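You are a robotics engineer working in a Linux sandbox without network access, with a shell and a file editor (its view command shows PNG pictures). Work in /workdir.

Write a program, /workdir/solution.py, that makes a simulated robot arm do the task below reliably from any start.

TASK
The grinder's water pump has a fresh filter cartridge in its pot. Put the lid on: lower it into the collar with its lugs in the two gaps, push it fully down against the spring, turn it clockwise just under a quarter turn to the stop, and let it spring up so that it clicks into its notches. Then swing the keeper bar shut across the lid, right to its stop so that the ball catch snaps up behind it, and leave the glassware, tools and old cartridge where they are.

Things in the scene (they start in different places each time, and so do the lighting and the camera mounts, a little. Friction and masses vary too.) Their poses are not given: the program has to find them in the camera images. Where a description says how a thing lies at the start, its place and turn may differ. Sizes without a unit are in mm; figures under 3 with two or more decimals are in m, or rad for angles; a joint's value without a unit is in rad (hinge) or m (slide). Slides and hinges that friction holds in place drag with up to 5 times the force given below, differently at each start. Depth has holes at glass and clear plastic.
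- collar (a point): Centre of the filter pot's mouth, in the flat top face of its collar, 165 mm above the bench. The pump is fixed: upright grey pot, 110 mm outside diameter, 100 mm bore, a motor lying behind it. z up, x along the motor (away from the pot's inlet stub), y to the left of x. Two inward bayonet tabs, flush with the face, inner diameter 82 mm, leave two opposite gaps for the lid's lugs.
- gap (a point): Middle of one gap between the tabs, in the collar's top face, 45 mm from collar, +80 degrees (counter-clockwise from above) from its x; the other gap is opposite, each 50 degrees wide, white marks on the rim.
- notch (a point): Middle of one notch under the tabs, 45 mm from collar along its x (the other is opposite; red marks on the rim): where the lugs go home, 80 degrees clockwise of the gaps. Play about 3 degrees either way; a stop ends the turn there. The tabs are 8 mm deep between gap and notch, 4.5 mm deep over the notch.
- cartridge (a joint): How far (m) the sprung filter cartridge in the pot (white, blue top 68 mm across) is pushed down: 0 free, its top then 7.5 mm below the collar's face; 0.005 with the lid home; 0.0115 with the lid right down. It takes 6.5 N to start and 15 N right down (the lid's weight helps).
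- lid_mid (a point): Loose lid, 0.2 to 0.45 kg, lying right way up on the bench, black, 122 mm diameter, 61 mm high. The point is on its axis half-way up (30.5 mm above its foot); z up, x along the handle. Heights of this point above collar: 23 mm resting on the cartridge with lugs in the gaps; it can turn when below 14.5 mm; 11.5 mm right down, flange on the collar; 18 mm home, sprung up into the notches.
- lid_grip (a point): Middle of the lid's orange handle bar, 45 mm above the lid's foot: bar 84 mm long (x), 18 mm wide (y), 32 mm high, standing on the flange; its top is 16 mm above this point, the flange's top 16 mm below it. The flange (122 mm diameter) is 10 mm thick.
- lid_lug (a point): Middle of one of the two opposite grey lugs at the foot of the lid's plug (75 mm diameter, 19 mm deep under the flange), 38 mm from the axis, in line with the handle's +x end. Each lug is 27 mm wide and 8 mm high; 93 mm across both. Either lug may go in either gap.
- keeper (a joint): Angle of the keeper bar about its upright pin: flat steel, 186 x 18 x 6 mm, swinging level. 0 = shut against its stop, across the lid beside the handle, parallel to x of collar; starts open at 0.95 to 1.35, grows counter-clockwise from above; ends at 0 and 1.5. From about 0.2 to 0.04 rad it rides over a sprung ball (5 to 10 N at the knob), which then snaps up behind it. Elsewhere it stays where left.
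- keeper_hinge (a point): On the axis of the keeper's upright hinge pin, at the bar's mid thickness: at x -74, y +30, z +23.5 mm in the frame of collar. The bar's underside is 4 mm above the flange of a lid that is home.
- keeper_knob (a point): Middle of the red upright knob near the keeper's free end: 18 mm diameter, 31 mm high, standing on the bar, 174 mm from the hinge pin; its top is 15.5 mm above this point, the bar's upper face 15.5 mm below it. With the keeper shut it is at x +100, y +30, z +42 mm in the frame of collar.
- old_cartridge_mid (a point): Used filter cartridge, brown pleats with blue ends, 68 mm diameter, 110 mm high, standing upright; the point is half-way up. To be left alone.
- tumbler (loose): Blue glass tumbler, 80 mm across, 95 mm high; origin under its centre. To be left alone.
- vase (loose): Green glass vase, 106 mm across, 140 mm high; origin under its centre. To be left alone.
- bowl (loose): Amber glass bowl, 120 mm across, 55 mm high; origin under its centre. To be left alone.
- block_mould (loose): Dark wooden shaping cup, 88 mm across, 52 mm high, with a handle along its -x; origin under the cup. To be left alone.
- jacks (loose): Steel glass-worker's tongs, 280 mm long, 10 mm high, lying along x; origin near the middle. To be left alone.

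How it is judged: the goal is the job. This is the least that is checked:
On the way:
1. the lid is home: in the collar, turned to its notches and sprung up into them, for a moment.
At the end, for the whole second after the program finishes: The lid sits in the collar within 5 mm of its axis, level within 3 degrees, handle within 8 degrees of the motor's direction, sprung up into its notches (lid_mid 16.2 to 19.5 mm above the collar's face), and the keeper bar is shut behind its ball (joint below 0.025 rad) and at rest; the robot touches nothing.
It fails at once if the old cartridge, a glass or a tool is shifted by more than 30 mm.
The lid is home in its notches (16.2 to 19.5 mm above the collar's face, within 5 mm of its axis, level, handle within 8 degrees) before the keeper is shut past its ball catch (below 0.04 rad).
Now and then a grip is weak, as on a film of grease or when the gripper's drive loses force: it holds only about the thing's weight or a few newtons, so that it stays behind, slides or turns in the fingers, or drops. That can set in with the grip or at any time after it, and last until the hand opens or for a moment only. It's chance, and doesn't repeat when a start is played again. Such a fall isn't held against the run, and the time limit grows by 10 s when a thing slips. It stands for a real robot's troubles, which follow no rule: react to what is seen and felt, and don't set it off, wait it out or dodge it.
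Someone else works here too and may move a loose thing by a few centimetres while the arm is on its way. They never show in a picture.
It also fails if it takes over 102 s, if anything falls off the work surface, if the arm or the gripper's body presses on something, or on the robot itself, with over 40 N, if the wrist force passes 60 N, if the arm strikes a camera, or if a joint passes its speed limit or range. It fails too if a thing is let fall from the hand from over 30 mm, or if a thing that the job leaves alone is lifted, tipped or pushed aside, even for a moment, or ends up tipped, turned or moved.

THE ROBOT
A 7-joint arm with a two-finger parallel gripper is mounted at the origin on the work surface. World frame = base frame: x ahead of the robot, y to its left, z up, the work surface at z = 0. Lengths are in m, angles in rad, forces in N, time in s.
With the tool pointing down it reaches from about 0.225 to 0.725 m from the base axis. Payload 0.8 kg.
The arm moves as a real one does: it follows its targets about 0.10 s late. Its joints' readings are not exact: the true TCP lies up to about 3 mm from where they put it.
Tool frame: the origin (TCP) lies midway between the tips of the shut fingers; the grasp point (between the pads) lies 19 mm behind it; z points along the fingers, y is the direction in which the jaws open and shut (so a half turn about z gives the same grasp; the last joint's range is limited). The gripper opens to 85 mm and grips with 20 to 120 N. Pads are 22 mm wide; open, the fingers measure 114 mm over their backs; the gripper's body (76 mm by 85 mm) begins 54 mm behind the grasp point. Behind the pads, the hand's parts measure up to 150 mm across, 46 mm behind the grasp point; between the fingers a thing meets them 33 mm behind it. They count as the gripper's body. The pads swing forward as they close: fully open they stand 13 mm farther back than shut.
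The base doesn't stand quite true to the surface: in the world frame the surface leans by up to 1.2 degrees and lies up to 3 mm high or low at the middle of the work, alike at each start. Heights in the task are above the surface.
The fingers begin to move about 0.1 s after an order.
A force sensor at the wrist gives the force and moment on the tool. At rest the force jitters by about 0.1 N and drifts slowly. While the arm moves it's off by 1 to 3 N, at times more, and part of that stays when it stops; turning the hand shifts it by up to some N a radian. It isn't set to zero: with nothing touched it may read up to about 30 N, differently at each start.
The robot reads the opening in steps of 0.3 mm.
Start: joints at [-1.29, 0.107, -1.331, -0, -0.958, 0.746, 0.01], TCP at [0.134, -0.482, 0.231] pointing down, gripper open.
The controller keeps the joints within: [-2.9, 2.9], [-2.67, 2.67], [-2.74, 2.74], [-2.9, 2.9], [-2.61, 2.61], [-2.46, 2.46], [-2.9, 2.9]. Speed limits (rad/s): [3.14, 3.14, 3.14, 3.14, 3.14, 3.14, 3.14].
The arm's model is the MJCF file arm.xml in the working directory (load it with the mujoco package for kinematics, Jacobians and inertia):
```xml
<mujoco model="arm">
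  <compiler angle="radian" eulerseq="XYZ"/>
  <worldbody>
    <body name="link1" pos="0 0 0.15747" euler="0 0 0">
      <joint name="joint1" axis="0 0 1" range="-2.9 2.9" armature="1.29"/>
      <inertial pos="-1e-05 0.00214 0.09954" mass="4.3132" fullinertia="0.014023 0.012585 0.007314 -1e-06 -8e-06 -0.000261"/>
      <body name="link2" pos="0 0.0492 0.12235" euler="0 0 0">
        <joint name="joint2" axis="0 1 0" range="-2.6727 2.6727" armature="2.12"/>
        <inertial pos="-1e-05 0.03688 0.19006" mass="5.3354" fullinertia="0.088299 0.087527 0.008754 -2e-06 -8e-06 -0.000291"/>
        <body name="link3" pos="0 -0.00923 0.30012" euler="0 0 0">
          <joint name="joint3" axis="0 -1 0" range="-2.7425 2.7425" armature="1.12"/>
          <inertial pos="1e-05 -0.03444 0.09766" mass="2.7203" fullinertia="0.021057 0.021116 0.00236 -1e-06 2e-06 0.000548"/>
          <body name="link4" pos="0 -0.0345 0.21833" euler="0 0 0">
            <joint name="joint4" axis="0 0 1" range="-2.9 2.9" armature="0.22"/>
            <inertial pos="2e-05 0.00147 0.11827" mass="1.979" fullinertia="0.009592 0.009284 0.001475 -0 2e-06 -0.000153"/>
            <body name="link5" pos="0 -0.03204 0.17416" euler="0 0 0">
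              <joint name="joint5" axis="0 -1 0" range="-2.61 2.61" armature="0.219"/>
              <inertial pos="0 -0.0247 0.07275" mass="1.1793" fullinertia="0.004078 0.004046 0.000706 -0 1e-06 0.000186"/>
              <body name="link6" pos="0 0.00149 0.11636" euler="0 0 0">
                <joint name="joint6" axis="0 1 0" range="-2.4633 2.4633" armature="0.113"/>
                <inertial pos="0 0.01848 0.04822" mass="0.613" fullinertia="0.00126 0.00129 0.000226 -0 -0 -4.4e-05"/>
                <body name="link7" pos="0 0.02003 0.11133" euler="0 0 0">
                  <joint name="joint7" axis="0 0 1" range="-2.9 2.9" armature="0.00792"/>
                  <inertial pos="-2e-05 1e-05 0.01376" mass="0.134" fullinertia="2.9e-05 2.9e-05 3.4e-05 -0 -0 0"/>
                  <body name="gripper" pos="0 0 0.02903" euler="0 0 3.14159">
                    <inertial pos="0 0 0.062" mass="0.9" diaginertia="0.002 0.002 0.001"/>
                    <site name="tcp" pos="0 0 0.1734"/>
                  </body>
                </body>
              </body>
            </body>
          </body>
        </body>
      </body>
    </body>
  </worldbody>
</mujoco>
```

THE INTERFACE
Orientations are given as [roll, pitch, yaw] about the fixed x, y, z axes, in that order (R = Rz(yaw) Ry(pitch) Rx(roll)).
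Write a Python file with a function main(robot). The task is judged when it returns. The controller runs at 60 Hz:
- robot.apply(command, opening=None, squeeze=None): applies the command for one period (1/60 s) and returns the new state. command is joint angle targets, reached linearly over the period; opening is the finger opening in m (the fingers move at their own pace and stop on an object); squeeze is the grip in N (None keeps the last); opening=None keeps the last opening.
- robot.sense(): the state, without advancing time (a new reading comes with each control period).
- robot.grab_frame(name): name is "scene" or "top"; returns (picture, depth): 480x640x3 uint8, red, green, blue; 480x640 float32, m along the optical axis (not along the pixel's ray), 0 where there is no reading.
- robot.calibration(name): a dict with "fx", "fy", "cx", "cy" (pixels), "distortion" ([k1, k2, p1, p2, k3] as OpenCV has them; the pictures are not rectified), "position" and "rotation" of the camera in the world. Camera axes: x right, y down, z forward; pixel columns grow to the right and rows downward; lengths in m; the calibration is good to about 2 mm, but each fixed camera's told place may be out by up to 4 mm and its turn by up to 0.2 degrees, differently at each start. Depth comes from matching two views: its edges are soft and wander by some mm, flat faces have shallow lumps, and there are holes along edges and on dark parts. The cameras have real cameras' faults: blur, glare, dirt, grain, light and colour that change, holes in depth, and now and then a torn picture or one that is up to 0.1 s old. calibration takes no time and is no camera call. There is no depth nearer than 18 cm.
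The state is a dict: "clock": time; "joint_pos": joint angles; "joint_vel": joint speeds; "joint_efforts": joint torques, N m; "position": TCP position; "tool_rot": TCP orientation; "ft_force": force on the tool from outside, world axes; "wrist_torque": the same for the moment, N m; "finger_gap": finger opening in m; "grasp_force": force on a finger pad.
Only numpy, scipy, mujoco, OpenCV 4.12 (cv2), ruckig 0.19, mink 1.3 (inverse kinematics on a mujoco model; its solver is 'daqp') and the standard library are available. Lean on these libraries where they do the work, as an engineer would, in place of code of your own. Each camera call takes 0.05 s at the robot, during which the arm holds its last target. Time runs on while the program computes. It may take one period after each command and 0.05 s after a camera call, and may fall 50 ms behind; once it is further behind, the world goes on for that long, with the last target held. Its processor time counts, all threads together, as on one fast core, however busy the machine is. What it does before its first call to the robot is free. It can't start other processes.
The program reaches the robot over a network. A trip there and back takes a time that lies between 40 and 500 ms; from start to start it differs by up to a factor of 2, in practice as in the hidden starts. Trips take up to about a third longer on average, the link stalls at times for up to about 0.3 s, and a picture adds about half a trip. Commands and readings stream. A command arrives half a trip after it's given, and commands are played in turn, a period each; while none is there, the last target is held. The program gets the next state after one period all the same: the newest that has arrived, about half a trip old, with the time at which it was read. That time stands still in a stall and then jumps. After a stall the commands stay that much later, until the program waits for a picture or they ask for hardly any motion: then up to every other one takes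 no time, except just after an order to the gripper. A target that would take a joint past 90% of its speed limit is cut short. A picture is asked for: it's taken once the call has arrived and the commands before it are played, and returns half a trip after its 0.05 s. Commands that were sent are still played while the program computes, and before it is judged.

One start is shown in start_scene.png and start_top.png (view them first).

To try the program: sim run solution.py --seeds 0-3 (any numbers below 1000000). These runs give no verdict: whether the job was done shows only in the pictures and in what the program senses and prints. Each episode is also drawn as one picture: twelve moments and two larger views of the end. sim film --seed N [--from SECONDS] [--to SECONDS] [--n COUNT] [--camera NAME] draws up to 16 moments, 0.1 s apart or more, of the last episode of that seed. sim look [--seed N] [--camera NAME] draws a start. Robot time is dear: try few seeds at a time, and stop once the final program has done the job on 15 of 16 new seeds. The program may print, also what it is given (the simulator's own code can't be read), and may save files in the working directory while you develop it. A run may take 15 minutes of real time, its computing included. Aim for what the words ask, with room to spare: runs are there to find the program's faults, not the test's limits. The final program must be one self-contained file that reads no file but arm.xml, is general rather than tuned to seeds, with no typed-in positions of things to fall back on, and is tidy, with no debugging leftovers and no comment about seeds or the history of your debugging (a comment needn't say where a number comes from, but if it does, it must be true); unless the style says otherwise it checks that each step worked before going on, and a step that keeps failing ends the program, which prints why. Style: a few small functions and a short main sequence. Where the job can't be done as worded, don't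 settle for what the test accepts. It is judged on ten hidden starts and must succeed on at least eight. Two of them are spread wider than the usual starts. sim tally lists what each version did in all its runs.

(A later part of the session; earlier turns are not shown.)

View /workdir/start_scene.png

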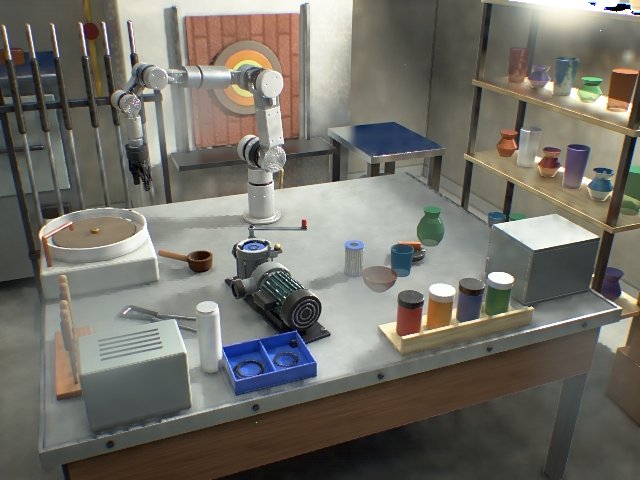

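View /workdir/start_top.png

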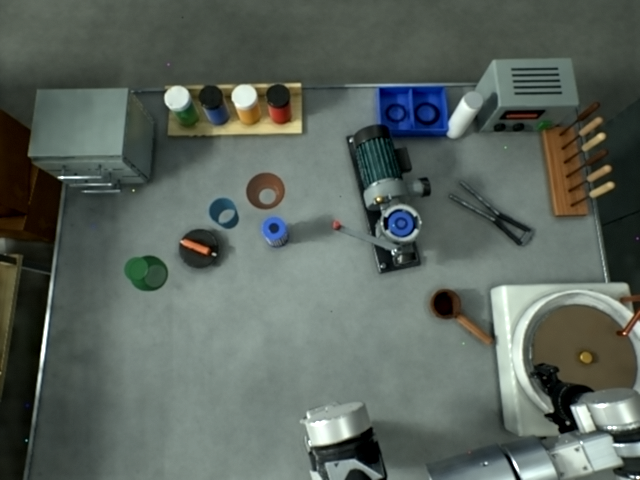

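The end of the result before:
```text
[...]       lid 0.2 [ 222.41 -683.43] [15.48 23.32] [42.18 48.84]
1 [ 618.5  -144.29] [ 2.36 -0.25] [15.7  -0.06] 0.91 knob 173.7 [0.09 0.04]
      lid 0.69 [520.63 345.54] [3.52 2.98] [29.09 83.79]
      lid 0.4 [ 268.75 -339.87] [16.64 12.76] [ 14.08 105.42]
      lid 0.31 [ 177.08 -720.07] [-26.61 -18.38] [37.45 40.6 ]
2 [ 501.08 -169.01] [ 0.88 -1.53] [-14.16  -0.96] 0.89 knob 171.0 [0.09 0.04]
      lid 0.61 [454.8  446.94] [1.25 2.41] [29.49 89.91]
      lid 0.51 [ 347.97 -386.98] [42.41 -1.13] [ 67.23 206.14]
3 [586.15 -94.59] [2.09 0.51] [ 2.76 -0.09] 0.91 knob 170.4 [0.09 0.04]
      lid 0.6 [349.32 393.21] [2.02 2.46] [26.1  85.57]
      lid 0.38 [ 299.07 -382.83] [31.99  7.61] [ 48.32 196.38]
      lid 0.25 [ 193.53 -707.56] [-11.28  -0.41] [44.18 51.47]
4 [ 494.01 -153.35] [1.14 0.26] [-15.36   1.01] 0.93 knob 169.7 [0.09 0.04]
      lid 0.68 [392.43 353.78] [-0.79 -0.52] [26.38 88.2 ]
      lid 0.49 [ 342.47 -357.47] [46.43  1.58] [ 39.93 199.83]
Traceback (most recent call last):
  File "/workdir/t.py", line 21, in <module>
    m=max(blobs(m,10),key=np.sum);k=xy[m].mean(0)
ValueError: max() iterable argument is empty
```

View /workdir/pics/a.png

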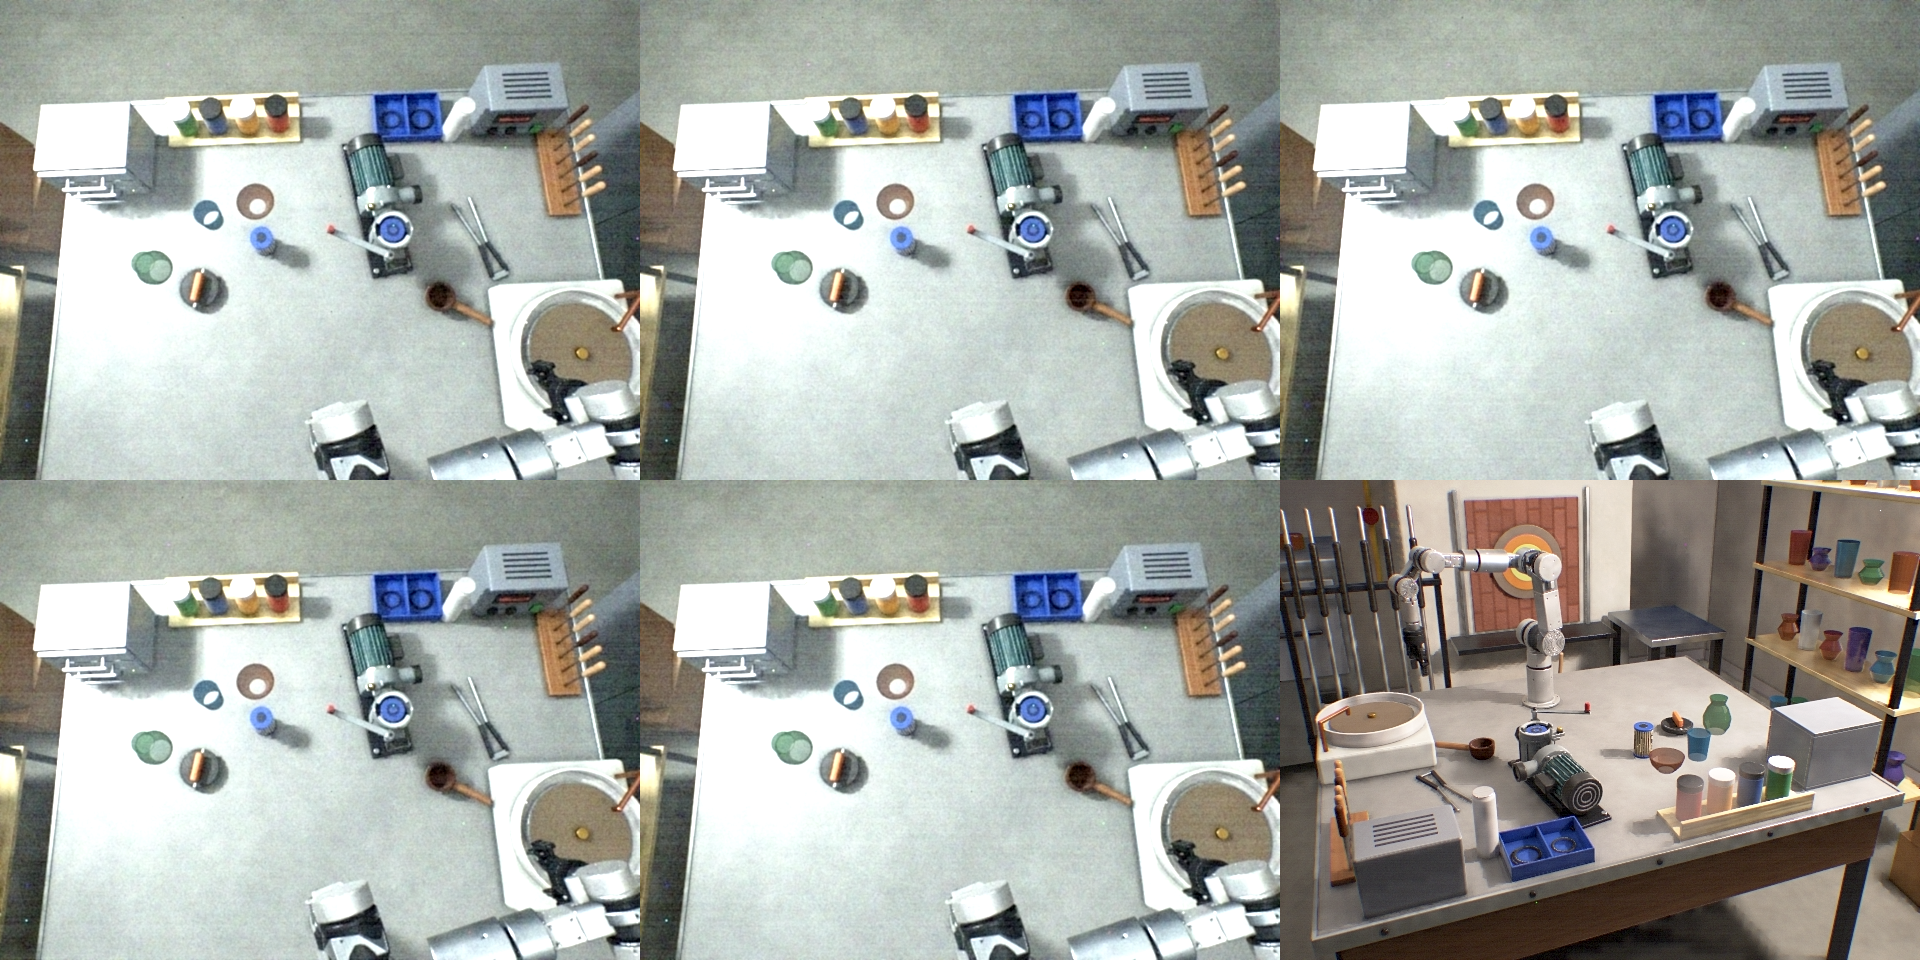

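```bash
cd /workdir; python - <<'E'
s=open('vis.py').read()
s=s.replace("- self.bench[2]\n\n    def at","- self.bench[2]\n        grey=self.rgb[(abs(self.height)<.005)&(self.rgb.max(2)<245)]\n        self.rgb*=128/np.median(grey,axis=0)\n\n    def at")
s+='''
def find_knob(v,p):
    hinge=p[:2]+turned([-.074,.03],p[2])
    m=near(v,hinge,.218,.2)&~near(v,hinge,.218,.15)
    xy=v.at_height(m,.218);r,g,b=v.rgb[m].T;red=(r-g-np.maximum(g-b,0))/(r+g+40)
    A=np.arange(-.1,1.55,.005)
    sc=[np.average(red,weights=np.exp(-np.sum((xy-hinge-.174*unit(p[2]+a))**2,1)/.009**2)) for a in A]
    a=A[np.argmax(sc)];k=hinge+.174*unit(p[2]+a)
    for _ in range(8): k=np.average(xy,0,red.clip(0)*np.exp(-np.sum((xy-k)**2,1)/.014**2))
    return a,max(sc),np.linalg.norm(k-hinge)*1e3
'''
open('vis.py','w').write(s)
L=open('t.py').read().split('\n')
L=[l for l in L if 'hinge=p' not in l and 'm=max(blobs' not in l]
s='\n'.join(L).replace("round(np.linalg.norm(k-hinge)*1e3,1)","np.array(find_knob(v,p))").replace("for q,l,c,s in L:","for q,l,c,s in sorted(L,key=lambda x:-x[0])[:2]:")
s+='''  pickle.dump(O,open('data/O.pk','wb'))
'''
open('t.py','w').write(s)
E
OMP_NUM_THREADS=1 python t.py
```

View /workdir/pics/a.png

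```text
0 [ 557.57 -177.68] [ 2.3  -0.52] [-17.01   0.14] 0.82 knob [  1.19   0.21 172.21] [0.13 0.05]
      lid 0.72 [ 353.98 -308.93] [55.61 14.86] [ 64.49 196.73]
      lid 0.71 [453.55 389.39] [2.5 2.4] [27.94 79.35]
1 [ 618.5  -144.29] [ 2.31 -0.24] [15.7  -0.06] 0.92 knob [  1.19   0.19 174.53] [0.11 0.04]
      lid 0.71 [520.64 345.53] [3.27 2.87] [29.23 86.79]
      lid 0.39 [ 271.77 -338.44] [16.5  12.49] [ 15.69 127.68]
2 [ 501.1  -169.03] [ 1.19 -1.7 ] [-14.17  -1.  ] 0.88 knob [  1.09   0.22 172.34] [0.11 0.04]
      lid 0.62 [454.81 446.97] [1.26 2.51] [29.62 89.77]
      lid 0.6 [ 357.23 -386.18] [45.26 -3.12] [ 72.04 205.59]
3 [586.14 -94.6 ] [1.79 0.74] [ 2.76 -0.02] 0.92 knob [  1.26   0.23 171.84] [0.11 0.04]
      lid 0.61 [349.44 393.46] [2.61 2.74] [26.15 87.28]
      lid 0.61 [ 325.36 -367.2 ] [49.19 16.53] [ 65.82 202.29]
4 [ 494.01 -153.35] [1.25 0.14] [-15.36   0.99] 0.93 knob [  1.33   0.21 171.34] [0.11 0.04]
      lid 0.69 [392.42 353.86] [-0.8  -0.45] [26.38 88.2 ]
      lid 0.62 [ 356.64 -345.81] [53.48  1.84] [ 68.59 202.88]
5 [529.61 -17.69] [1.99 0.77] [-12.17   0.65] 0.92 knob [  1.09   0.15 169.54] [0.11 0.04]
      lid 0.56 [ 376.41 -358.42] [36.47 14.63] [ 25.24 140.9 ]
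      lid 0.48 [494.98 421.79] [-2.04  2.07] [28.45 81.66]
6 [ 532.92 -288.15] [ 3.14 -0.74] [-4.07 -0.37] 0.76 knob [  1.24   0.23 174.38] [0.11 0.05]
      lid 0.65 [453.33 429.24] [5.04 1.46] [27.95 86.49]
      lid 0.33 [ 318.52 -391.32] [23.7   5.92] [ 66.48 211.15]
7 [554.1   -2.35] [3.36 0.55] [-9.49  0.54] 0.88 knob [  1.29   0.21 170.14] [0.11 0.04]
      lid 0.65 [ 318.59 -332.94] [51.19 13.  ] [ 66.38 206.71]
      lid 0.62 [351.8  308.45] [2.31 1.87] [26.59 88.54]
8 [537.77 -13.1 ] [1.66 1.35] [9.76 0.3 ] 0.91 knob [  1.     0.23 170.74] [0.11 0.04]
      lid 0.72 [380.21 415.99] [ 0.12 -3.38] [25.83 89.93]
      lid 0.7 [ 362.25 -359.42] [51.   30.68] [ 68.22 207.81]
9 [ 572.47 -174.9 ] [ 3.22 -1.6 ] [ 9.5  -1.17] 0.89 knob [  0.98   0.14 172.23] [0.11 0.04]
      lid 0.47 [ 360.16 -358.61] [16.99 35.43] [ 21.85 136.01]
      lid 0.45 [447.22 398.18] [ 0.06 -0.94] [28.53 87.64]
[ WARN:0@11.519] global loadsave.cpp:1063 imwrite_ Unsupported depth image for selected encoder is fallbacked to CV_8U.
```

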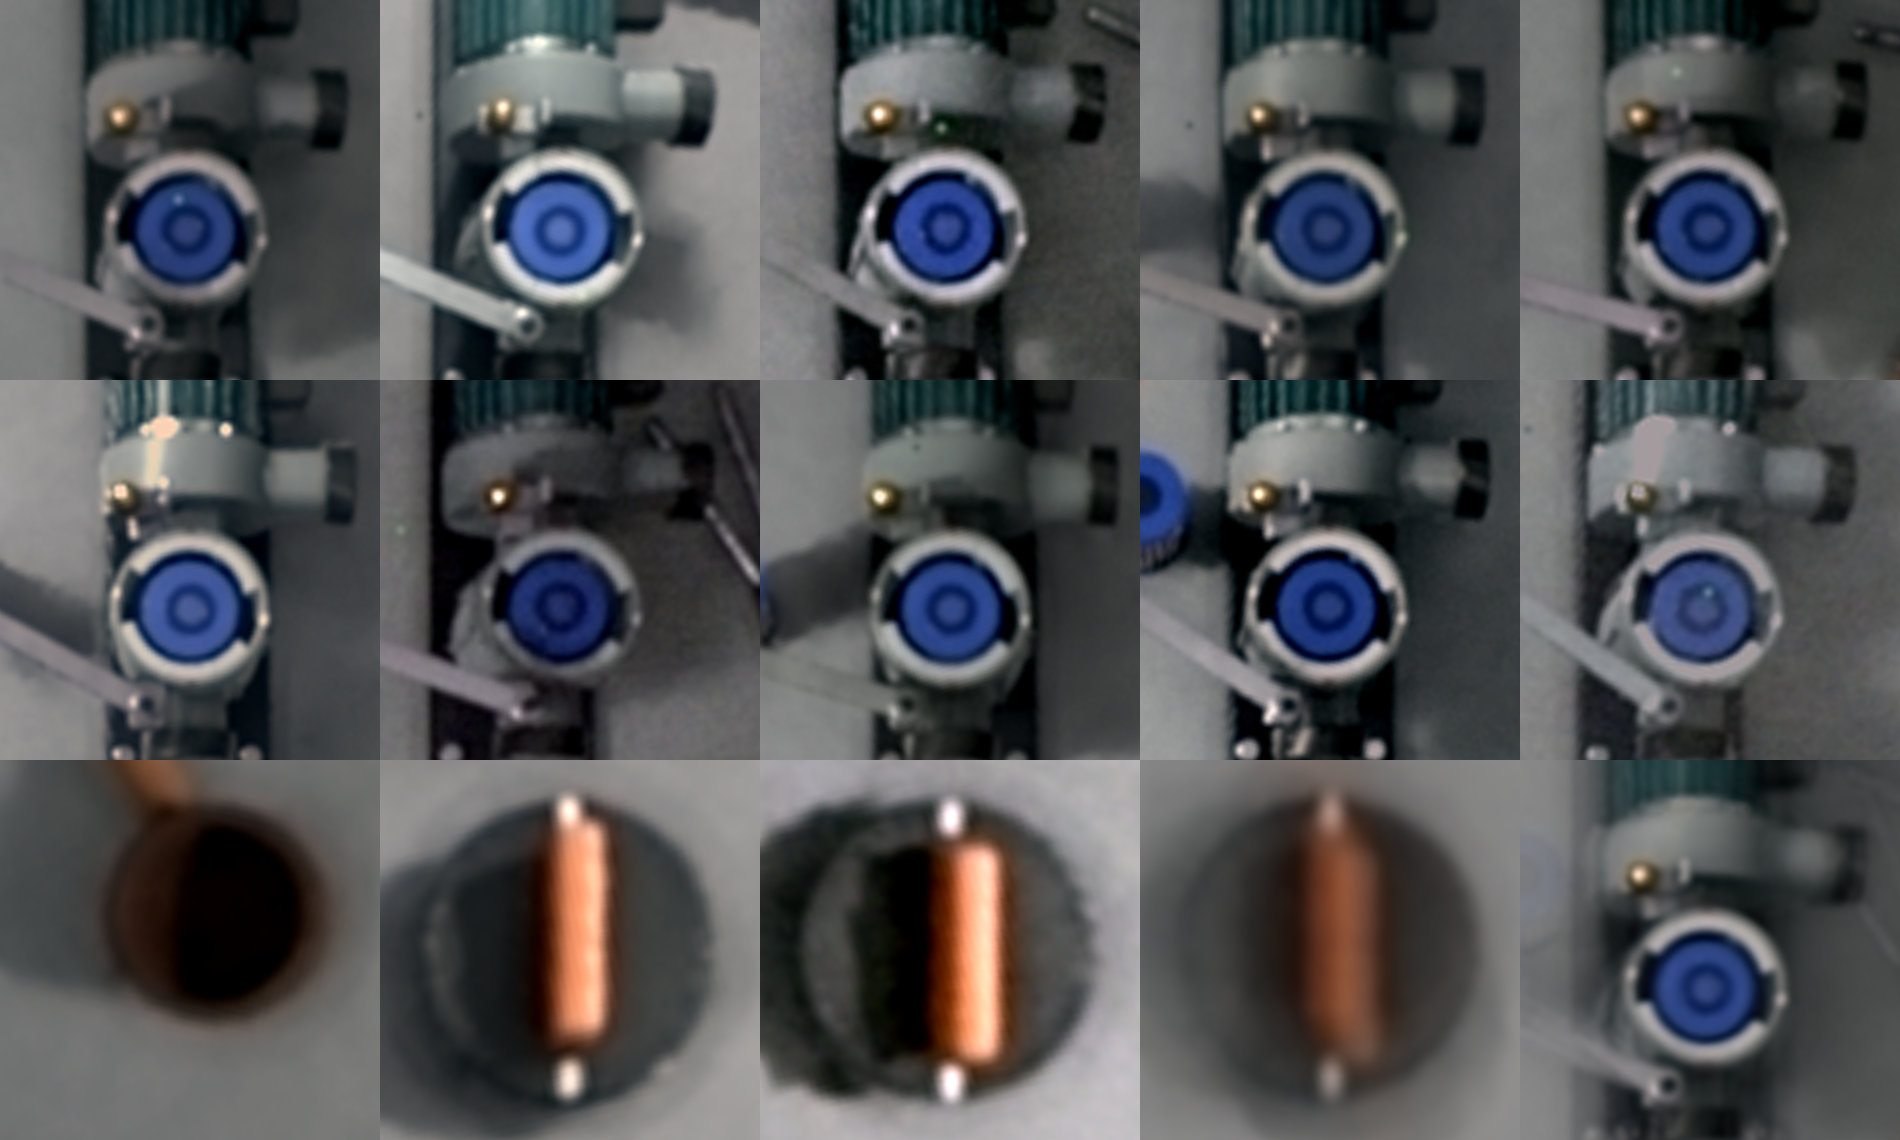

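```bash
cd /workdir; python - <<'E'
import pickle,cv2,numpy as np
O=pickle.load(open('data/O.pk','rb'))
cv2.imwrite('pics/a.png',np.hstack([((np.median([O[n,i] for i in range(10)],0)-.96)*900+128).clip(0,255) for n in('meas','fix')]).astype(np.uint8))
for n in('meas','fix'):
  out=[]
  for i in range(10):
    o=O[n,i]
    def pk(pr,a,b):
        k=a+np.argmax(pr[a:b]);return 2*(k+.5*(pr[k-1]-pr[k+1])/(pr[k-1]-2*pr[k]+pr[k+1]))
    l=pk(o[420:520].mean(0),10,70);r=pk(o[440:490].mean(0),830,890);f=pk(o[:,440:480].mean(1),150,230)
    out.append((l,r,r-l,f))
  print(n,np.array(out).T.round(1))
E
cat > arm.py <<'E'
import mink, mujoco, ruckig
DT=1/60
def profile(distance,speed,accel):
    job=ruckig.InputParameter(1)
    job.target_position=[1.]
    job.max_velocity=[speed/distance];job.max_acceleration=[accel/distance];job.max_jerk=[8*accel/distance]
    tr=ruckig.Trajectory(1);ruckig.Ruckig(1).calculate(job,tr)
    return [tr.at_time(min(t,tr.duration))[0][0] for t in np.arange(DT,tr.duration+DT,DT)]
class Arm:
    def __init__(s,robot,bench):
        s.robot=robot;s.state=robot.sense();s.log=[];s.tag=''
        s.model=mujoco.MjModel.from_xml_path('arm.xml')
        s.cfg=mink.Configuration(s.model,np.array(s.state['joint_pos']))
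        s.task=mink.FrameTask('tcp','site',1.,.3)
        s.post=mink.PostureTask(s.model,1e-3);s.post.set_target(s.cfg.q)
        s.lean=Rotation.from_rotvec([bench[1],-bench[0],0]);s.slope=bench[:2]
        p=s.state['position']
        s.pose=np.array([p[0],p[1],p[2]-s.floor(p),s.state['tool_rot'][2]])
    def floor(s,p): return s.slope@(p[:2]-[.5,0])
    def step(s,pose,**grip):
        s.pose=np.array(pose)
        R=(s.lean*Rotation.from_euler('xyz',[np.pi,0,pose[3]])).as_matrix()
        s.task.set_target(mink.SE3.from_rotation_and_translation(mink.SO3.from_matrix(R),s.pose[:3]+[0,0,s.floor(s.pose)]))
        for _ in range(2):
            s.cfg.integrate_inplace(mink.solve_ik(s.cfg,[s.task],DT,'daqp',1e-5),DT)
        t=s.state=s.robot.apply(s.cfg.q,**grip)
        s.log.append(dict(t,pose=s.pose+[0,0,s.floor(s.pose),0],q=s.cfg.q,tag=s.tag))
    def hold(s,T,**g):
        for _ in range(int(T/DT)): s.step(s.pose,**g)
    def move(s,goal,v=.35,w=1.5,lim=None):
        a=s.pose;d=np.array(goal)-a;T=max(np.linalg.norm(d[:3])/v,abs(d[3])/w,.01);f0=s.state['ft_force']
        for u in profile(T,1,2.5):
            s.step(a+u*d)
            if lim and np.linalg.norm(s.state['ft_force']-f0)>lim: return True
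def main(robot):
    import pickle
    v=View(robot);c=find_collar(v)[0]
    l=[x for x in find_lid(v) if abs(x[3][1]-.085)<.012 and x[1][1]>0][0][1]
    arm=Arm(robot,v.bench);shots=[]
    def shot():
        arm.hold(.4);shots.append(dict(top=[robot.grab_frame('top') for _ in range(2)],scene=[robot.grab_frame('scene')],cal_top=robot.calibration('top'),cal_scene=robot.calibration('scene'),s=robot.sense(),pose=arm.pose))
    y=wrap(l[2]+.8,np.pi)-.8
    try:
        arm.move(arm.pose+[0,0,.1,0]);arm.move([.4,-.15,.33,-1]);arm.move([*l[:2],.2,y]);arm.hold(.1,opening=.06);shot()
        arm.tag='down';arm.move([*l[:2],.085,y]);shot();arm.move([*l[:2],.042,y],.04,lim=10);arm.hold(.5)
        arm.tag='grip';arm.hold(1.5,opening=0,squeeze=80)
        arm.tag='lift';arm.move([*l[:2],.062,y],.08);shot()
        to=np.arctan2(*(v.eye[:2]-l[:2])[::-1])
        for a in (0,.7,1.57,2.2): arm.tag=f'view{a}';arm.move([*l[:2],.062,to+a]);shot()
        g=c[2]+np.radians(80)
        arm.tag='carry';arm.move([*l[:2],.28,to+.7]);shot();arm.move([*c[:2],.28,g]);arm.move([*c[:2],.225,g]);shot()
        arm.tag='push';print(arm.move([*c[:2],.18,g],.005,lim=22));arm.tag='hold';arm.hold(2)
        arm.tag='up';arm.move([*c[:2],.225,g],.01,lim=40)
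    finally:
        pickle.dump(dict(log=arm.log,shots=shots,c=c,l=l,bench=v.bench),open(f'data/e{int(c[0]*1e3)}.pkl','wb'))
E
cat vis.py arm.py > ex.py; sim run ex.py --seeds 1-2; ls data pics
```

```text
meas [[  48.9   62.1   46.5   54.8   50.6   56.3   51.    53.3   53.9   48.1]
 [1740.9 1738.4 1744.3 1742.3 1743.5 1736.5 1748.2 1741.8 1742.5 1740.2]
 [1692.  1676.3 1697.8 1687.4 1692.9 1680.2 1697.2 1688.5 1688.6 1692.1]
 [ 392.8  298.1  316.3  432.7  317.7  320.6  295.8  457.9  297.5  310.4]]
fix [[  48.5   62.3   48.3   53.7   54.3   52.2   54.1   53.2   52.2   47.9]
 [1739.7 1733.9 1742.1 1745.9 1740.4 1740.2 1748.9 1742.8 1743.7 1740.3]
 [1691.2 1671.6 1693.7 1692.2 1686.  1687.9 1694.8 1689.6 1691.5 1692.4]
 [ 393.1  300.7  317.6  431.   322.1  317.2  298.   457.   294.4  310.3]]
seed 1: ran (44.03 s, 0.48 s of it while the program computed)
  peaks (forces smoothed over 0.04 s; joint_speed as a share of its limit): {'wrist_N': 20.05, 'joint_speed': 0.6}
  printed:
    True
seed 2: ran (49.13 s, 0.35 s of it while the program computed)
  peaks (forces smoothed over 0.04 s; joint_speed as a share of its limit): {'wrist_N': 21.95, 'joint_speed': 0.67}; upsets: ['lid was moved 19 mm at 9.1 s']
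  printed:
    True
seed 1 drawn, picture: /workdir/pics/film_12_1.png
seed 2 drawn, picture: /workdir/pics/film_12_2.png
2 run
data:
O.pk
e501.pkl
e618.pkl
s0.pkl
s1.pkl
s2.pkl
s3.pkl
s4.pkl
s5.pkl
s6.pkl
s7.pkl
s8.pkl
s9.pkl

pics:
a.png
b.png
film_12_1.png
film_12_2.png
scene.png
top.png
```

```bash
cd /workdir; python -c "import matplotlib; print(matplotlib.__version__)"; cat > p.py <<'E'
from t import *
rows=[]
for f in('e618','e501'):
    e=pickle.load(open(f'data/{f}.pkl','rb'));L=e['log'];print(f,e['c'],e['l'])
    for i,s in enumerate(L):
        if (s['tag'] in('push','hold','grip','up') and i%20==0) or i+1==len(L) or L[i+1]['tag']!=s['tag']:
            print(s['tag'],round(s['clock'],2),'z %.1f'%(s['position'][2]*1e3),(s['position']-s['pose'][:3])*1e3,s['ft_force']-L[0]['ft_force'],s['wrist_torque'],'%.1f %.0f'%(s['finger_gap']*1e3,s['grasp_force']), ((s['joint_pos']-s['q'])*1e3).round(1) if i%60==0 or i%20 else '')
    im=[]
    for d in e['shots']:
        v=View(F(d),2,e['bench']);p=d['s']['position'];im.append(ortho(v,d,np.array([p[0],p[1],0]),p[2]-.01,.14,380))
    im.append(cv2.resize(d['scene'][0][0][150:300,190:340,::-1],(380,380),interpolation=cv2.INTER_CUBIC))
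    rows+=[np.hstack(im[:5]),np.hstack(im[5:])]
cv2.imwrite('pics/a.png',np.vstack(rows).clip(0,255).astype(np.uint8))
E
python p.py
```

View /workdir/pics/a.png

```text
e618 [ 0.62 -0.14  0.27] [0.52 0.35 1.35]
 6.28 z 199.2 [ 0.08 -0.81 -1.13] [-0.54 -0.28 -0.24] [ 0.01 -0.02  0.04] 60.3 0 [-0.8  1.6 -0.3 -0.5 -0.4  0.1  0.1]
down 11.53 z 42.4 [0.11 0.05 0.12] [-0.44 -0.38 -0.1 ] [ 0.01 -0.    0.05] 60.0 0 [ 0.  -0.1  0.1 -0.1  0.1 -0.  -0. ]
grip 11.76 z 42.4 [0.12 0.06 0.13] [-0.27 -0.3   0.07] [ 0.01 -0.02  0.04] 60.0 0 
grip 12.08 z 42.6 [0.96 0.05 0.33] [ 1.61 -1.09 -0.36] [-0.25 -0.44  0.06] 19.3 1 [ 0.  -0.2  0.3 -1.3  0.8 -1.  -0.3]
grip 12.43 z 43.0 [0.98 0.17 0.73] [ 0.22 -0.72  2.52] [-0.09 -0.11  0.05] 15.9 83 
grip 12.76 z 43.0 [0.98 0.17 0.72] [-0.15 -0.55  4.41] [-0.09 -0.06  0.05] 15.9 83 
grip 13.03 z 43.0 [0.98 0.17 0.72] [-0.33 -0.55  4.78] [-0.08 -0.06  0.04] 15.9 83 [-0.2 -0.6  0.6 -0.8  0.9 -0.3  0. ]
lift 14.21 z 61.9 [-0.6  -0.14 -0.38] [-0.26 -0.19 -3.45] [ 0.04 -0.05  0.04] 15.9 82 [-0.1  0.2 -0.4  0.7 -0.6  0.2  0.2]
view0 16.42 z 62.3 [ 0.03 -0.06  0.03] [-1.04 -0.07 -3.99] [ 0.02 -0.05  0.06] 15.9 82 [ 0.  -0.1  0.  -0.2 -0.   0.  -0.2]
view0.7 18.77 z 62.4 [0.12 0.01 0.06] [-0.03  0.   -3.84] [0.03 0.01 0.03] 15.9 82 [ 0.  -0.   0.1 -0.2  0.1 -0.   0.3]
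view1.57 21.23 z 62.3 [ 0.09 -0.01  0.04] [ 0.56  0.45 -4.05] [ 0.03  0.03 -0.02] 15.9 82 [ 0.   0.   0.1 -0.2 -0.  -0.1  0. ]
view2.2 23.53 z 62.3 [-0.02  0.09  0.02] [ 0.53  1.3  -3.9 ] [ 0.    0.05 -0.03] 15.9 82 
carry 31.11 z 227.0 [ 0.62 -0.04  1.39] [-1.11  2.14 -4.07] [-0.04  0.01  0.  ] 15.9 82 [ 0.3 -1.1  1.4 -0.3  0.6  0.3  0. ]
push 32.36 z 225.7 [0.   0.02 0.45] [-1.34  2.02 -3.59] [-0.06 -0.    0.01] 15.9 82 
push 32.69 z 224.9 [-0.1   0.04  1.19] [-1.35  1.88 -3.85] [-0.06  0.01  0.01] 15.9 82 [-0.1  0.1  2.6  0.1 -0.4  2.5 -0.1]
push 33.02 z 223.3 [-0.17  0.06  1.27] [-1.47  2.01 -3.48] [-0.06  0.    0.  ] 15.9 82 
push 33.35 z 221.7 [-0.27  0.08  1.28] [-1.33  1.98 -3.77] [-0.06  0.02  0.  ] 15.9 82 
push 33.69 z 220.0 [-0.09  0.04  1.25] [-1.13  2.31 -3.62] [-0.07  0.01 -0.01] 15.9 82 [-0.1  0.2  3.   0.1 -0.6  2.5 -0.1]
push 34.02 z 218.3 [-0.02  0.03  1.25] [-1.21  1.62 -4.  ] [-0.06  0.01 -0.01] 15.9 82 
push 34.36 z 216.6 [-0.01  0.03  1.25] [-1.25  1.71 -3.59] [-0.06  0.01 -0.  ] 15.9 82 
push 34.69 z 215.0 [-0.    0.03  1.26] [-1.26  1.92 -3.58] [-0.06  0.01 -0.01] 15.9 82 [-0.1  0.1  2.9  0.1 -0.3  2.6 -0. ]
push 35.02 z 213.4 [-0.    0.03  1.33] [-1.25  1.65 -3.66] [-0.05  0.01 -0.  ] 15.9 82 
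push 35.34 z 211.8 [0.   0.03 1.4 ] [-1.12  2.04 -3.74] [-0.06  0.01  0.01] 15.9 82 
push 35.69 z 210.1 [0.01 0.02 1.37] [-1.14  1.96 -3.24] [-0.07  0.02 -0.  ] 15.9 82 [-0.1 -0.1  2.8  0.1 -0.4  2.5 -0. ]
push 36.02 z 209.9 [ 0.1  -0.18  2.82] [-2.28  1.82  1.27] [0.   0.32 0.01] 15.9 83 
push 36.36 z 209.7 [ 0.16 -0.44  4.28] [-3.63  1.5   7.48] [0.1  0.66 0.02] 15.9 84 
push 36.69 z 209.5 [ 0.19 -0.61  5.82] [-4.53  1.11 11.46] [0.14 0.9  0.04] 15.9 84 [-0.5 -3.8  7.2 -0.6 -0.5  6.8 -0.6]
push 37.02 z 209.4 [ 0.21 -0.73  7.4 ] [-5.2   1.14 14.35] [0.2  1.08 0.04] 15.9 85 
push 37.36 z 209.3 [ 0.37 -0.83  8.97] [-5.89  1.14 16.98] [0.26 1.23 0.07] 15.9 85 
push 37.42 z 209.3 [ 0.37 -0.84  9.29] [-5.87  1.28 17.45] [0.26 1.28 0.08] 15.9 85 [-0.7 -7.  10.1 -0.8 -0.8  9.8 -1.3]
hold 37.68 z 209.3 [ 0.38 -0.95  9.22] [-6.35  1.11 19.44] [0.32 1.42 0.09] 15.9 85 [-0.7 -8.   8.6 -1.  -0.5  8.6 -1.4]
hold 38.02 z 209.3 [ 0.38 -0.95  9.22] [-6.44  1.05 19.43] [0.33 1.42 0.08] 15.9 85 
hold 38.36 z 209.3 [ 0.38 -0.95  9.22] [-6.39  1.19 19.56] [0.35 1.42 0.09] 15.9 85 
hold 38.69 z 209.3 [ 0.38 -0.95  9.21] [-6.34  1.14 19.32] [0.35 1.41 0.08] 15.9 85 [-0.7 -8.2  8.5 -1.  -0.5  8.4 -1.4]
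hold 39.02 z 209.3 [ 0.38 -0.95  9.22] [-6.34  1.13 19.44] [0.34 1.41 0.09] 15.9 85 
hold 39.36 z 209.3 [ 0.38 -0.95  9.22] [-6.44  1.23 19.41] [0.35 1.41 0.08] 15.9 85 
hold 39.42 z 209.3 [ 0.38 -0.95  9.22] [-6.41  1.12 19.36] [0.34 1.42 0.09] 15.9 85 [-0.7 -8.2  8.5 -1.  -0.5  8.4 -1.4]
up 39.69 z 209.3 [ 0.38 -0.95  8.68] [-6.28  1.01 19.37] [0.35 1.4  0.09] 15.9 85 [-0.7 -8.1  7.4 -1.  -0.4  7.5 -1.4]
up 40.02 z 209.3 [ 0.38 -0.95  5.84] [-6.44  1.09 19.33] [0.33 1.41 0.08] 15.9 85 
up 40.36 z 209.4 [ 0.36 -0.8   2.62] [-5.54  1.05 16.1 ] [0.29 1.15 0.08] 15.9 85 
up 40.68 z 209.6 [ 0.31 -0.48 -0.47] [-3.87  1.65  8.49] [0.18 0.76 0.06] 15.9 84 [-0.3 -4.9 -7.9 -0.5  2.5 -5.5 -1. ]
up 41.02 z 209.8 [ 0.27 -0.22 -3.61] [-2.25  2.2   2.47] [0.09 0.37 0.06] 15.9 83 
up 41.36 z 210.3 [-0.57  0.04 -6.48] [-0.94  2.22 -3.48] [-0.05  0.01  0.  ] 15.9 82 
up 41.69 z 214.7 [-0.24  0.01 -5.34] [-1.62  2.46 -3.97] [-0.06  0.01  0.01] 15.9 82 [-0.   2.2 -8.3 -0.1  0.8 -7.2  0.5]
up 42.02 z 219.6 [-0.01 -0.1  -3.86] [-1.15  2.24 -3.79] [-0.06  0.02  0.  ] 15.9 82 
up 42.36 z 223.1 [-0.02 -0.06 -2.46] [-0.86  2.01 -3.72] [-0.06  0.   -0.  ] 15.9 82 
up 42.52 z 224.6 [ 0.01 -0.1  -1.01] [-0.87  2.26 -3.7 ] [-0.06  0.01 -0.01] 15.9 82 [-0.1 -0.2 -2.3 -0.1  0.2 -2.1  0. ]
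e501 [ 0.5  -0.17 -0.25] [0.45 0.45 2.83]
 6.92 z 196.8 [-0.02 -0.3  -1.42] [0.03 0.46 0.57] [ 0.13 -0.06  0.01] 73.1 0 [-0.   2.  -0.2 -0.5 -0.3 -0.4  0.4]
down 13.23 z 40.4 [0.11 0.15 0.18] [-0.13  0.54 -0.16] [ 0.12 -0.04  0.01] 60.0 0 [-0.1 -0.2  0.2  0.2  0.1 -0.  -0. ]
grip 13.56 z 40.3 [0.05 0.08 0.08] [-0.21  0.35 -0.09] [ 0.12 -0.04  0.01] 60.0 0 [-0.1 -0.1  0.1  0.2  0.1 -0.   0. ]
grip 13.88 z 40.5 [-0.22 -1.27  0.3 ] [-1.79 -1.64  1.77] [-0.29  0.18 -0.04] 24.3 1 
grip 14.22 z 41.0 [0.94 0.46 0.72] [-0.05  1.29  1.52] [ 0.15 -0.01  0.02] 15.9 82 
grip 14.55 z 41.0 [0.93 0.47 0.71] [0.28 1.   1.36] [ 0.07 -0.09  0.01] 15.9 82 [-0.  -0.5  0.7 -0.8  0.9 -0.6  0.3]
grip 14.74 z 41.0 [0.93 0.46 0.71] [0.23 1.22 1.67] [ 0.1  -0.05  0.02] 15.9 82 [-0.1 -0.5  0.7 -0.7  0.9 -0.6  0.3]
lift 15.92 z 59.4 [-0.4  -0.84 -0.8 ] [-0.31  0.82 -4.38] [0.12 0.03 0.01] 15.9 81 [-0.1  0.5 -1.  -0.6 -0.6  0.2  0.1]
view0 19.44 z 60.5 [0.06 0.25 0.25] [-0.2  -0.06 -4.74] [ 0.02 -0.11  0.03] 15.9 81 [  0.1  -0.4  -0.1   0.2   0.9   0.5 -19.9]
view0.7 22.31 z 60.6 [0.01 0.25 0.37] [ 0.03  0.13 -4.12] [ 0.09 -0.08  0.04] 15.9 81 [ 0.1 -0.3  0.5  0.2 -0.6 -0.4  2.3]
view1.57 25.31 z 60.1 [-0.06 -0.03 -0.12] [-0.05  0.5  -4.77] [0.14 0.   0.01] 15.9 81 [ 0.1  0.3  0.1 -0.1 -0.   0.1  2.7]
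view2.2 28.17 z 59.9 [-0.01 -0.24 -0.34] [-0.15  0.67 -4.33] [ 0.11  0.06 -0.01] 15.9 81 [-0.2  0.4 -0.3 -0.2 -0.  -0.1  1.5]
carry 36.38 z 225.3 [-0.74  0.85 -0.26] [-1.29  1.13 -4.81] [ 0.04  0.15 -0.03] 15.9 81 [ 0.8  0.5  0.2  0.3 -1.   2.   0. ]
push 38.27 z 225.4 [0.02 0.1  0.37] [-0.73  0.67 -4.17] [ 0.03  0.12 -0.02] 15.9 81 
push 38.61 z 225.2 [-0.06  0.12  1.74] [-0.63  0.81 -4.1 ] [ 0.03  0.13 -0.02] 15.9 81 
push 38.93 z 223.9 [-0.28  0.2   2.02] [-0.59  0.5  -4.1 ] [ 0.03  0.11 -0.01] 15.9 81 [-0.  -0.4  4.1  0.3 -1.7  3.6 -0.1]
push 39.27 z 222.3 [-0.36  0.08  2.16] [-0.81  0.89 -4.56] [ 0.04  0.12 -0.02] 15.9 81 
push 39.61 z 220.6 [-0.04 -0.04  2.13] [-0.77  0.53 -4.35] [ 0.04  0.11 -0.02] 15.9 81 
push 39.93 z 218.9 [-0.04 -0.07  2.09] [-0.91  0.71 -4.27] [ 0.03  0.11 -0.01] 15.9 81 [-0.  -0.4  4.2 -0.1 -1.   3.6 -0.1]
push 40.27 z 217.2 [-0.02 -0.07  2.04] [-0.9   0.59 -4.33] [ 0.03  0.12 -0.03] 15.9 81 
push 40.61 z 215.5 [-0.02 -0.06  2.05] [-0.7   0.54 -4.23] [ 0.04  0.11 -0.01] 15.9 81 
push 40.94 z 214.1 [-0.01 -0.06  2.23] [-0.98  0.8  -3.55] [ 0.05  0.11 -0.01] 15.9 81 [-0.  -0.5  4.3 -0.1 -1.1  3.7 -0.1]
push 41.27 z 213.6 [ 0.5  -0.26  3.46] [-1.67  0.72  0.27] [ 0.07  0.08 -0.01] 15.9 81 
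push 41.61 z 212.9 [ 0.84 -0.44  4.44] [-3.49  1.24  6.27] [ 0.15  0.06 -0.  ] 15.9 82 
push 41.94 z 212.6 [ 1.34 -0.6   5.73] [-4.49  1.46  9.38] [0.19 0.08 0.02] 15.9 83 [-0.1 -3.7  8.1 -0.2 -0.5  5.  -0.7]
push 42.27 z 212.2 [ 1.78 -0.77  7.03] [-5.25  1.41 12.59] [0.24 0.07 0.04] 15.9 83 
push 42.6 z 211.8 [ 2.21 -0.94  8.32] [-6.2   1.74 15.59] [0.28 0.1  0.05] 15.9 84 
push 42.71 z 211.7 [ 2.34 -1.    8.79] [-6.72  1.69 16.69] [0.29 0.12 0.06] 15.9 84 [-0.2 -6.2 11.7 -0.3 -0.3  6.8 -1.1]
hold 42.94 z 211.4 [ 2.61 -1.11  8.53] [-7.18  1.82 18.76] [0.33 0.12 0.06] 15.9 84 [-0.2 -6.6 10.6 -0.3  0.4  5.4 -1.3]
hold 43.26 z 211.2 [ 2.82 -1.21  8.31] [-8.05  2.06 20.55] [0.36 0.15 0.07] 15.9 84 
hold 43.61 z 211.2 [ 2.83 -1.21  8.31] [-8.09  2.07 20.6 ] [0.35 0.16 0.07] 15.9 84 
hold 43.8 z 211.2 [ 2.83 -1.21  8.31] [-8.14  2.12 20.45] [0.35 0.17 0.06] 15.9 84 [-0.2 -7.   9.6 -0.4  0.9  4.2 -1.4]
hold 44.27 z 211.2 [ 2.83 -1.21  8.31] [-8.17  2.11 20.54] [0.35 0.16 0.06] 15.9 84 
hold 44.61 z 211.2 [ 2.82 -1.21  8.31] [-8.04  1.88 20.57] [0.35 0.17 0.08] 15.9 84 
hold 44.73 z 211.2 [ 2.82 -1.21  8.31] [-8.19  2.14 20.57] [0.35 0.16 0.08] 15.9 84 [-0.2 -7.   9.6 -0.4  0.9  4.2 -1.4]
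up 44.94 z 211.2 [ 2.82 -1.21  8.  ] [-8.16  2.04 20.64] [0.36 0.16 0.07] 15.9 84 [-0.2 -6.9  9.  -0.4  1.1  3.7 -1.4]
up 45.27 z 211.2 [ 2.82 -1.21  5.43] [-8.18  2.11 20.57] [0.35 0.15 0.08] 15.9 84 
up 45.6 z 211.3 [ 2.84 -1.18  2.16] [-7.47  1.76 19.17] [0.33 0.09 0.07] 15.9 84 
up 45.93 z 211.8 [ 3.02 -1.09 -0.67] [-5.33  1.75 13.97] [ 0.27 -0.04  0.04] 15.9 83 [-0.1 -3.4 -6.4 -0.1  6.3 -8.8 -0.9]
up 46.27 z 212.5 [ 3.26 -0.98 -3.3 ] [-2.02  1.12  6.5 ] [ 0.16 -0.27  0.01] 15.9 82 
up 46.61 z 213.4 [ 0.96 -0.38 -5.71] [ 0.06 -0.19  0.45] [-0.04 -0.41 -0.04] 15.9 82 
up 46.93 z 214.8 [-2.55  0.76 -7.71] [-0.35  0.3  -4.65] [ 0.03  0.13 -0.02] 15.9 81 [ -0.    3.1 -12.9  -0.1   0.1  -6.7   0.4]
up 47.27 z 219.5 [-0.77  0.19 -5.58] [-1.02  0.36 -4.67] [ 0.03  0.12 -0.02] 15.9 81 
up 47.52 z 223.2 [ 0.   -0.07 -2.28] [-0.92  0.75 -4.  ] [ 0.01  0.09 -0.02] 15.9 81 [-0.   0.6 -4.3 -0.1  1.2 -3.5  0. ]
Traceback (most recent call last):
  File "<string>", line 1, in <module>
    import matplotlib; print(matplotlib.__version__)
    ^^^^^^^^^^^^^^^^^
ModuleNotFoundError: No module named 'matplotlib'
```

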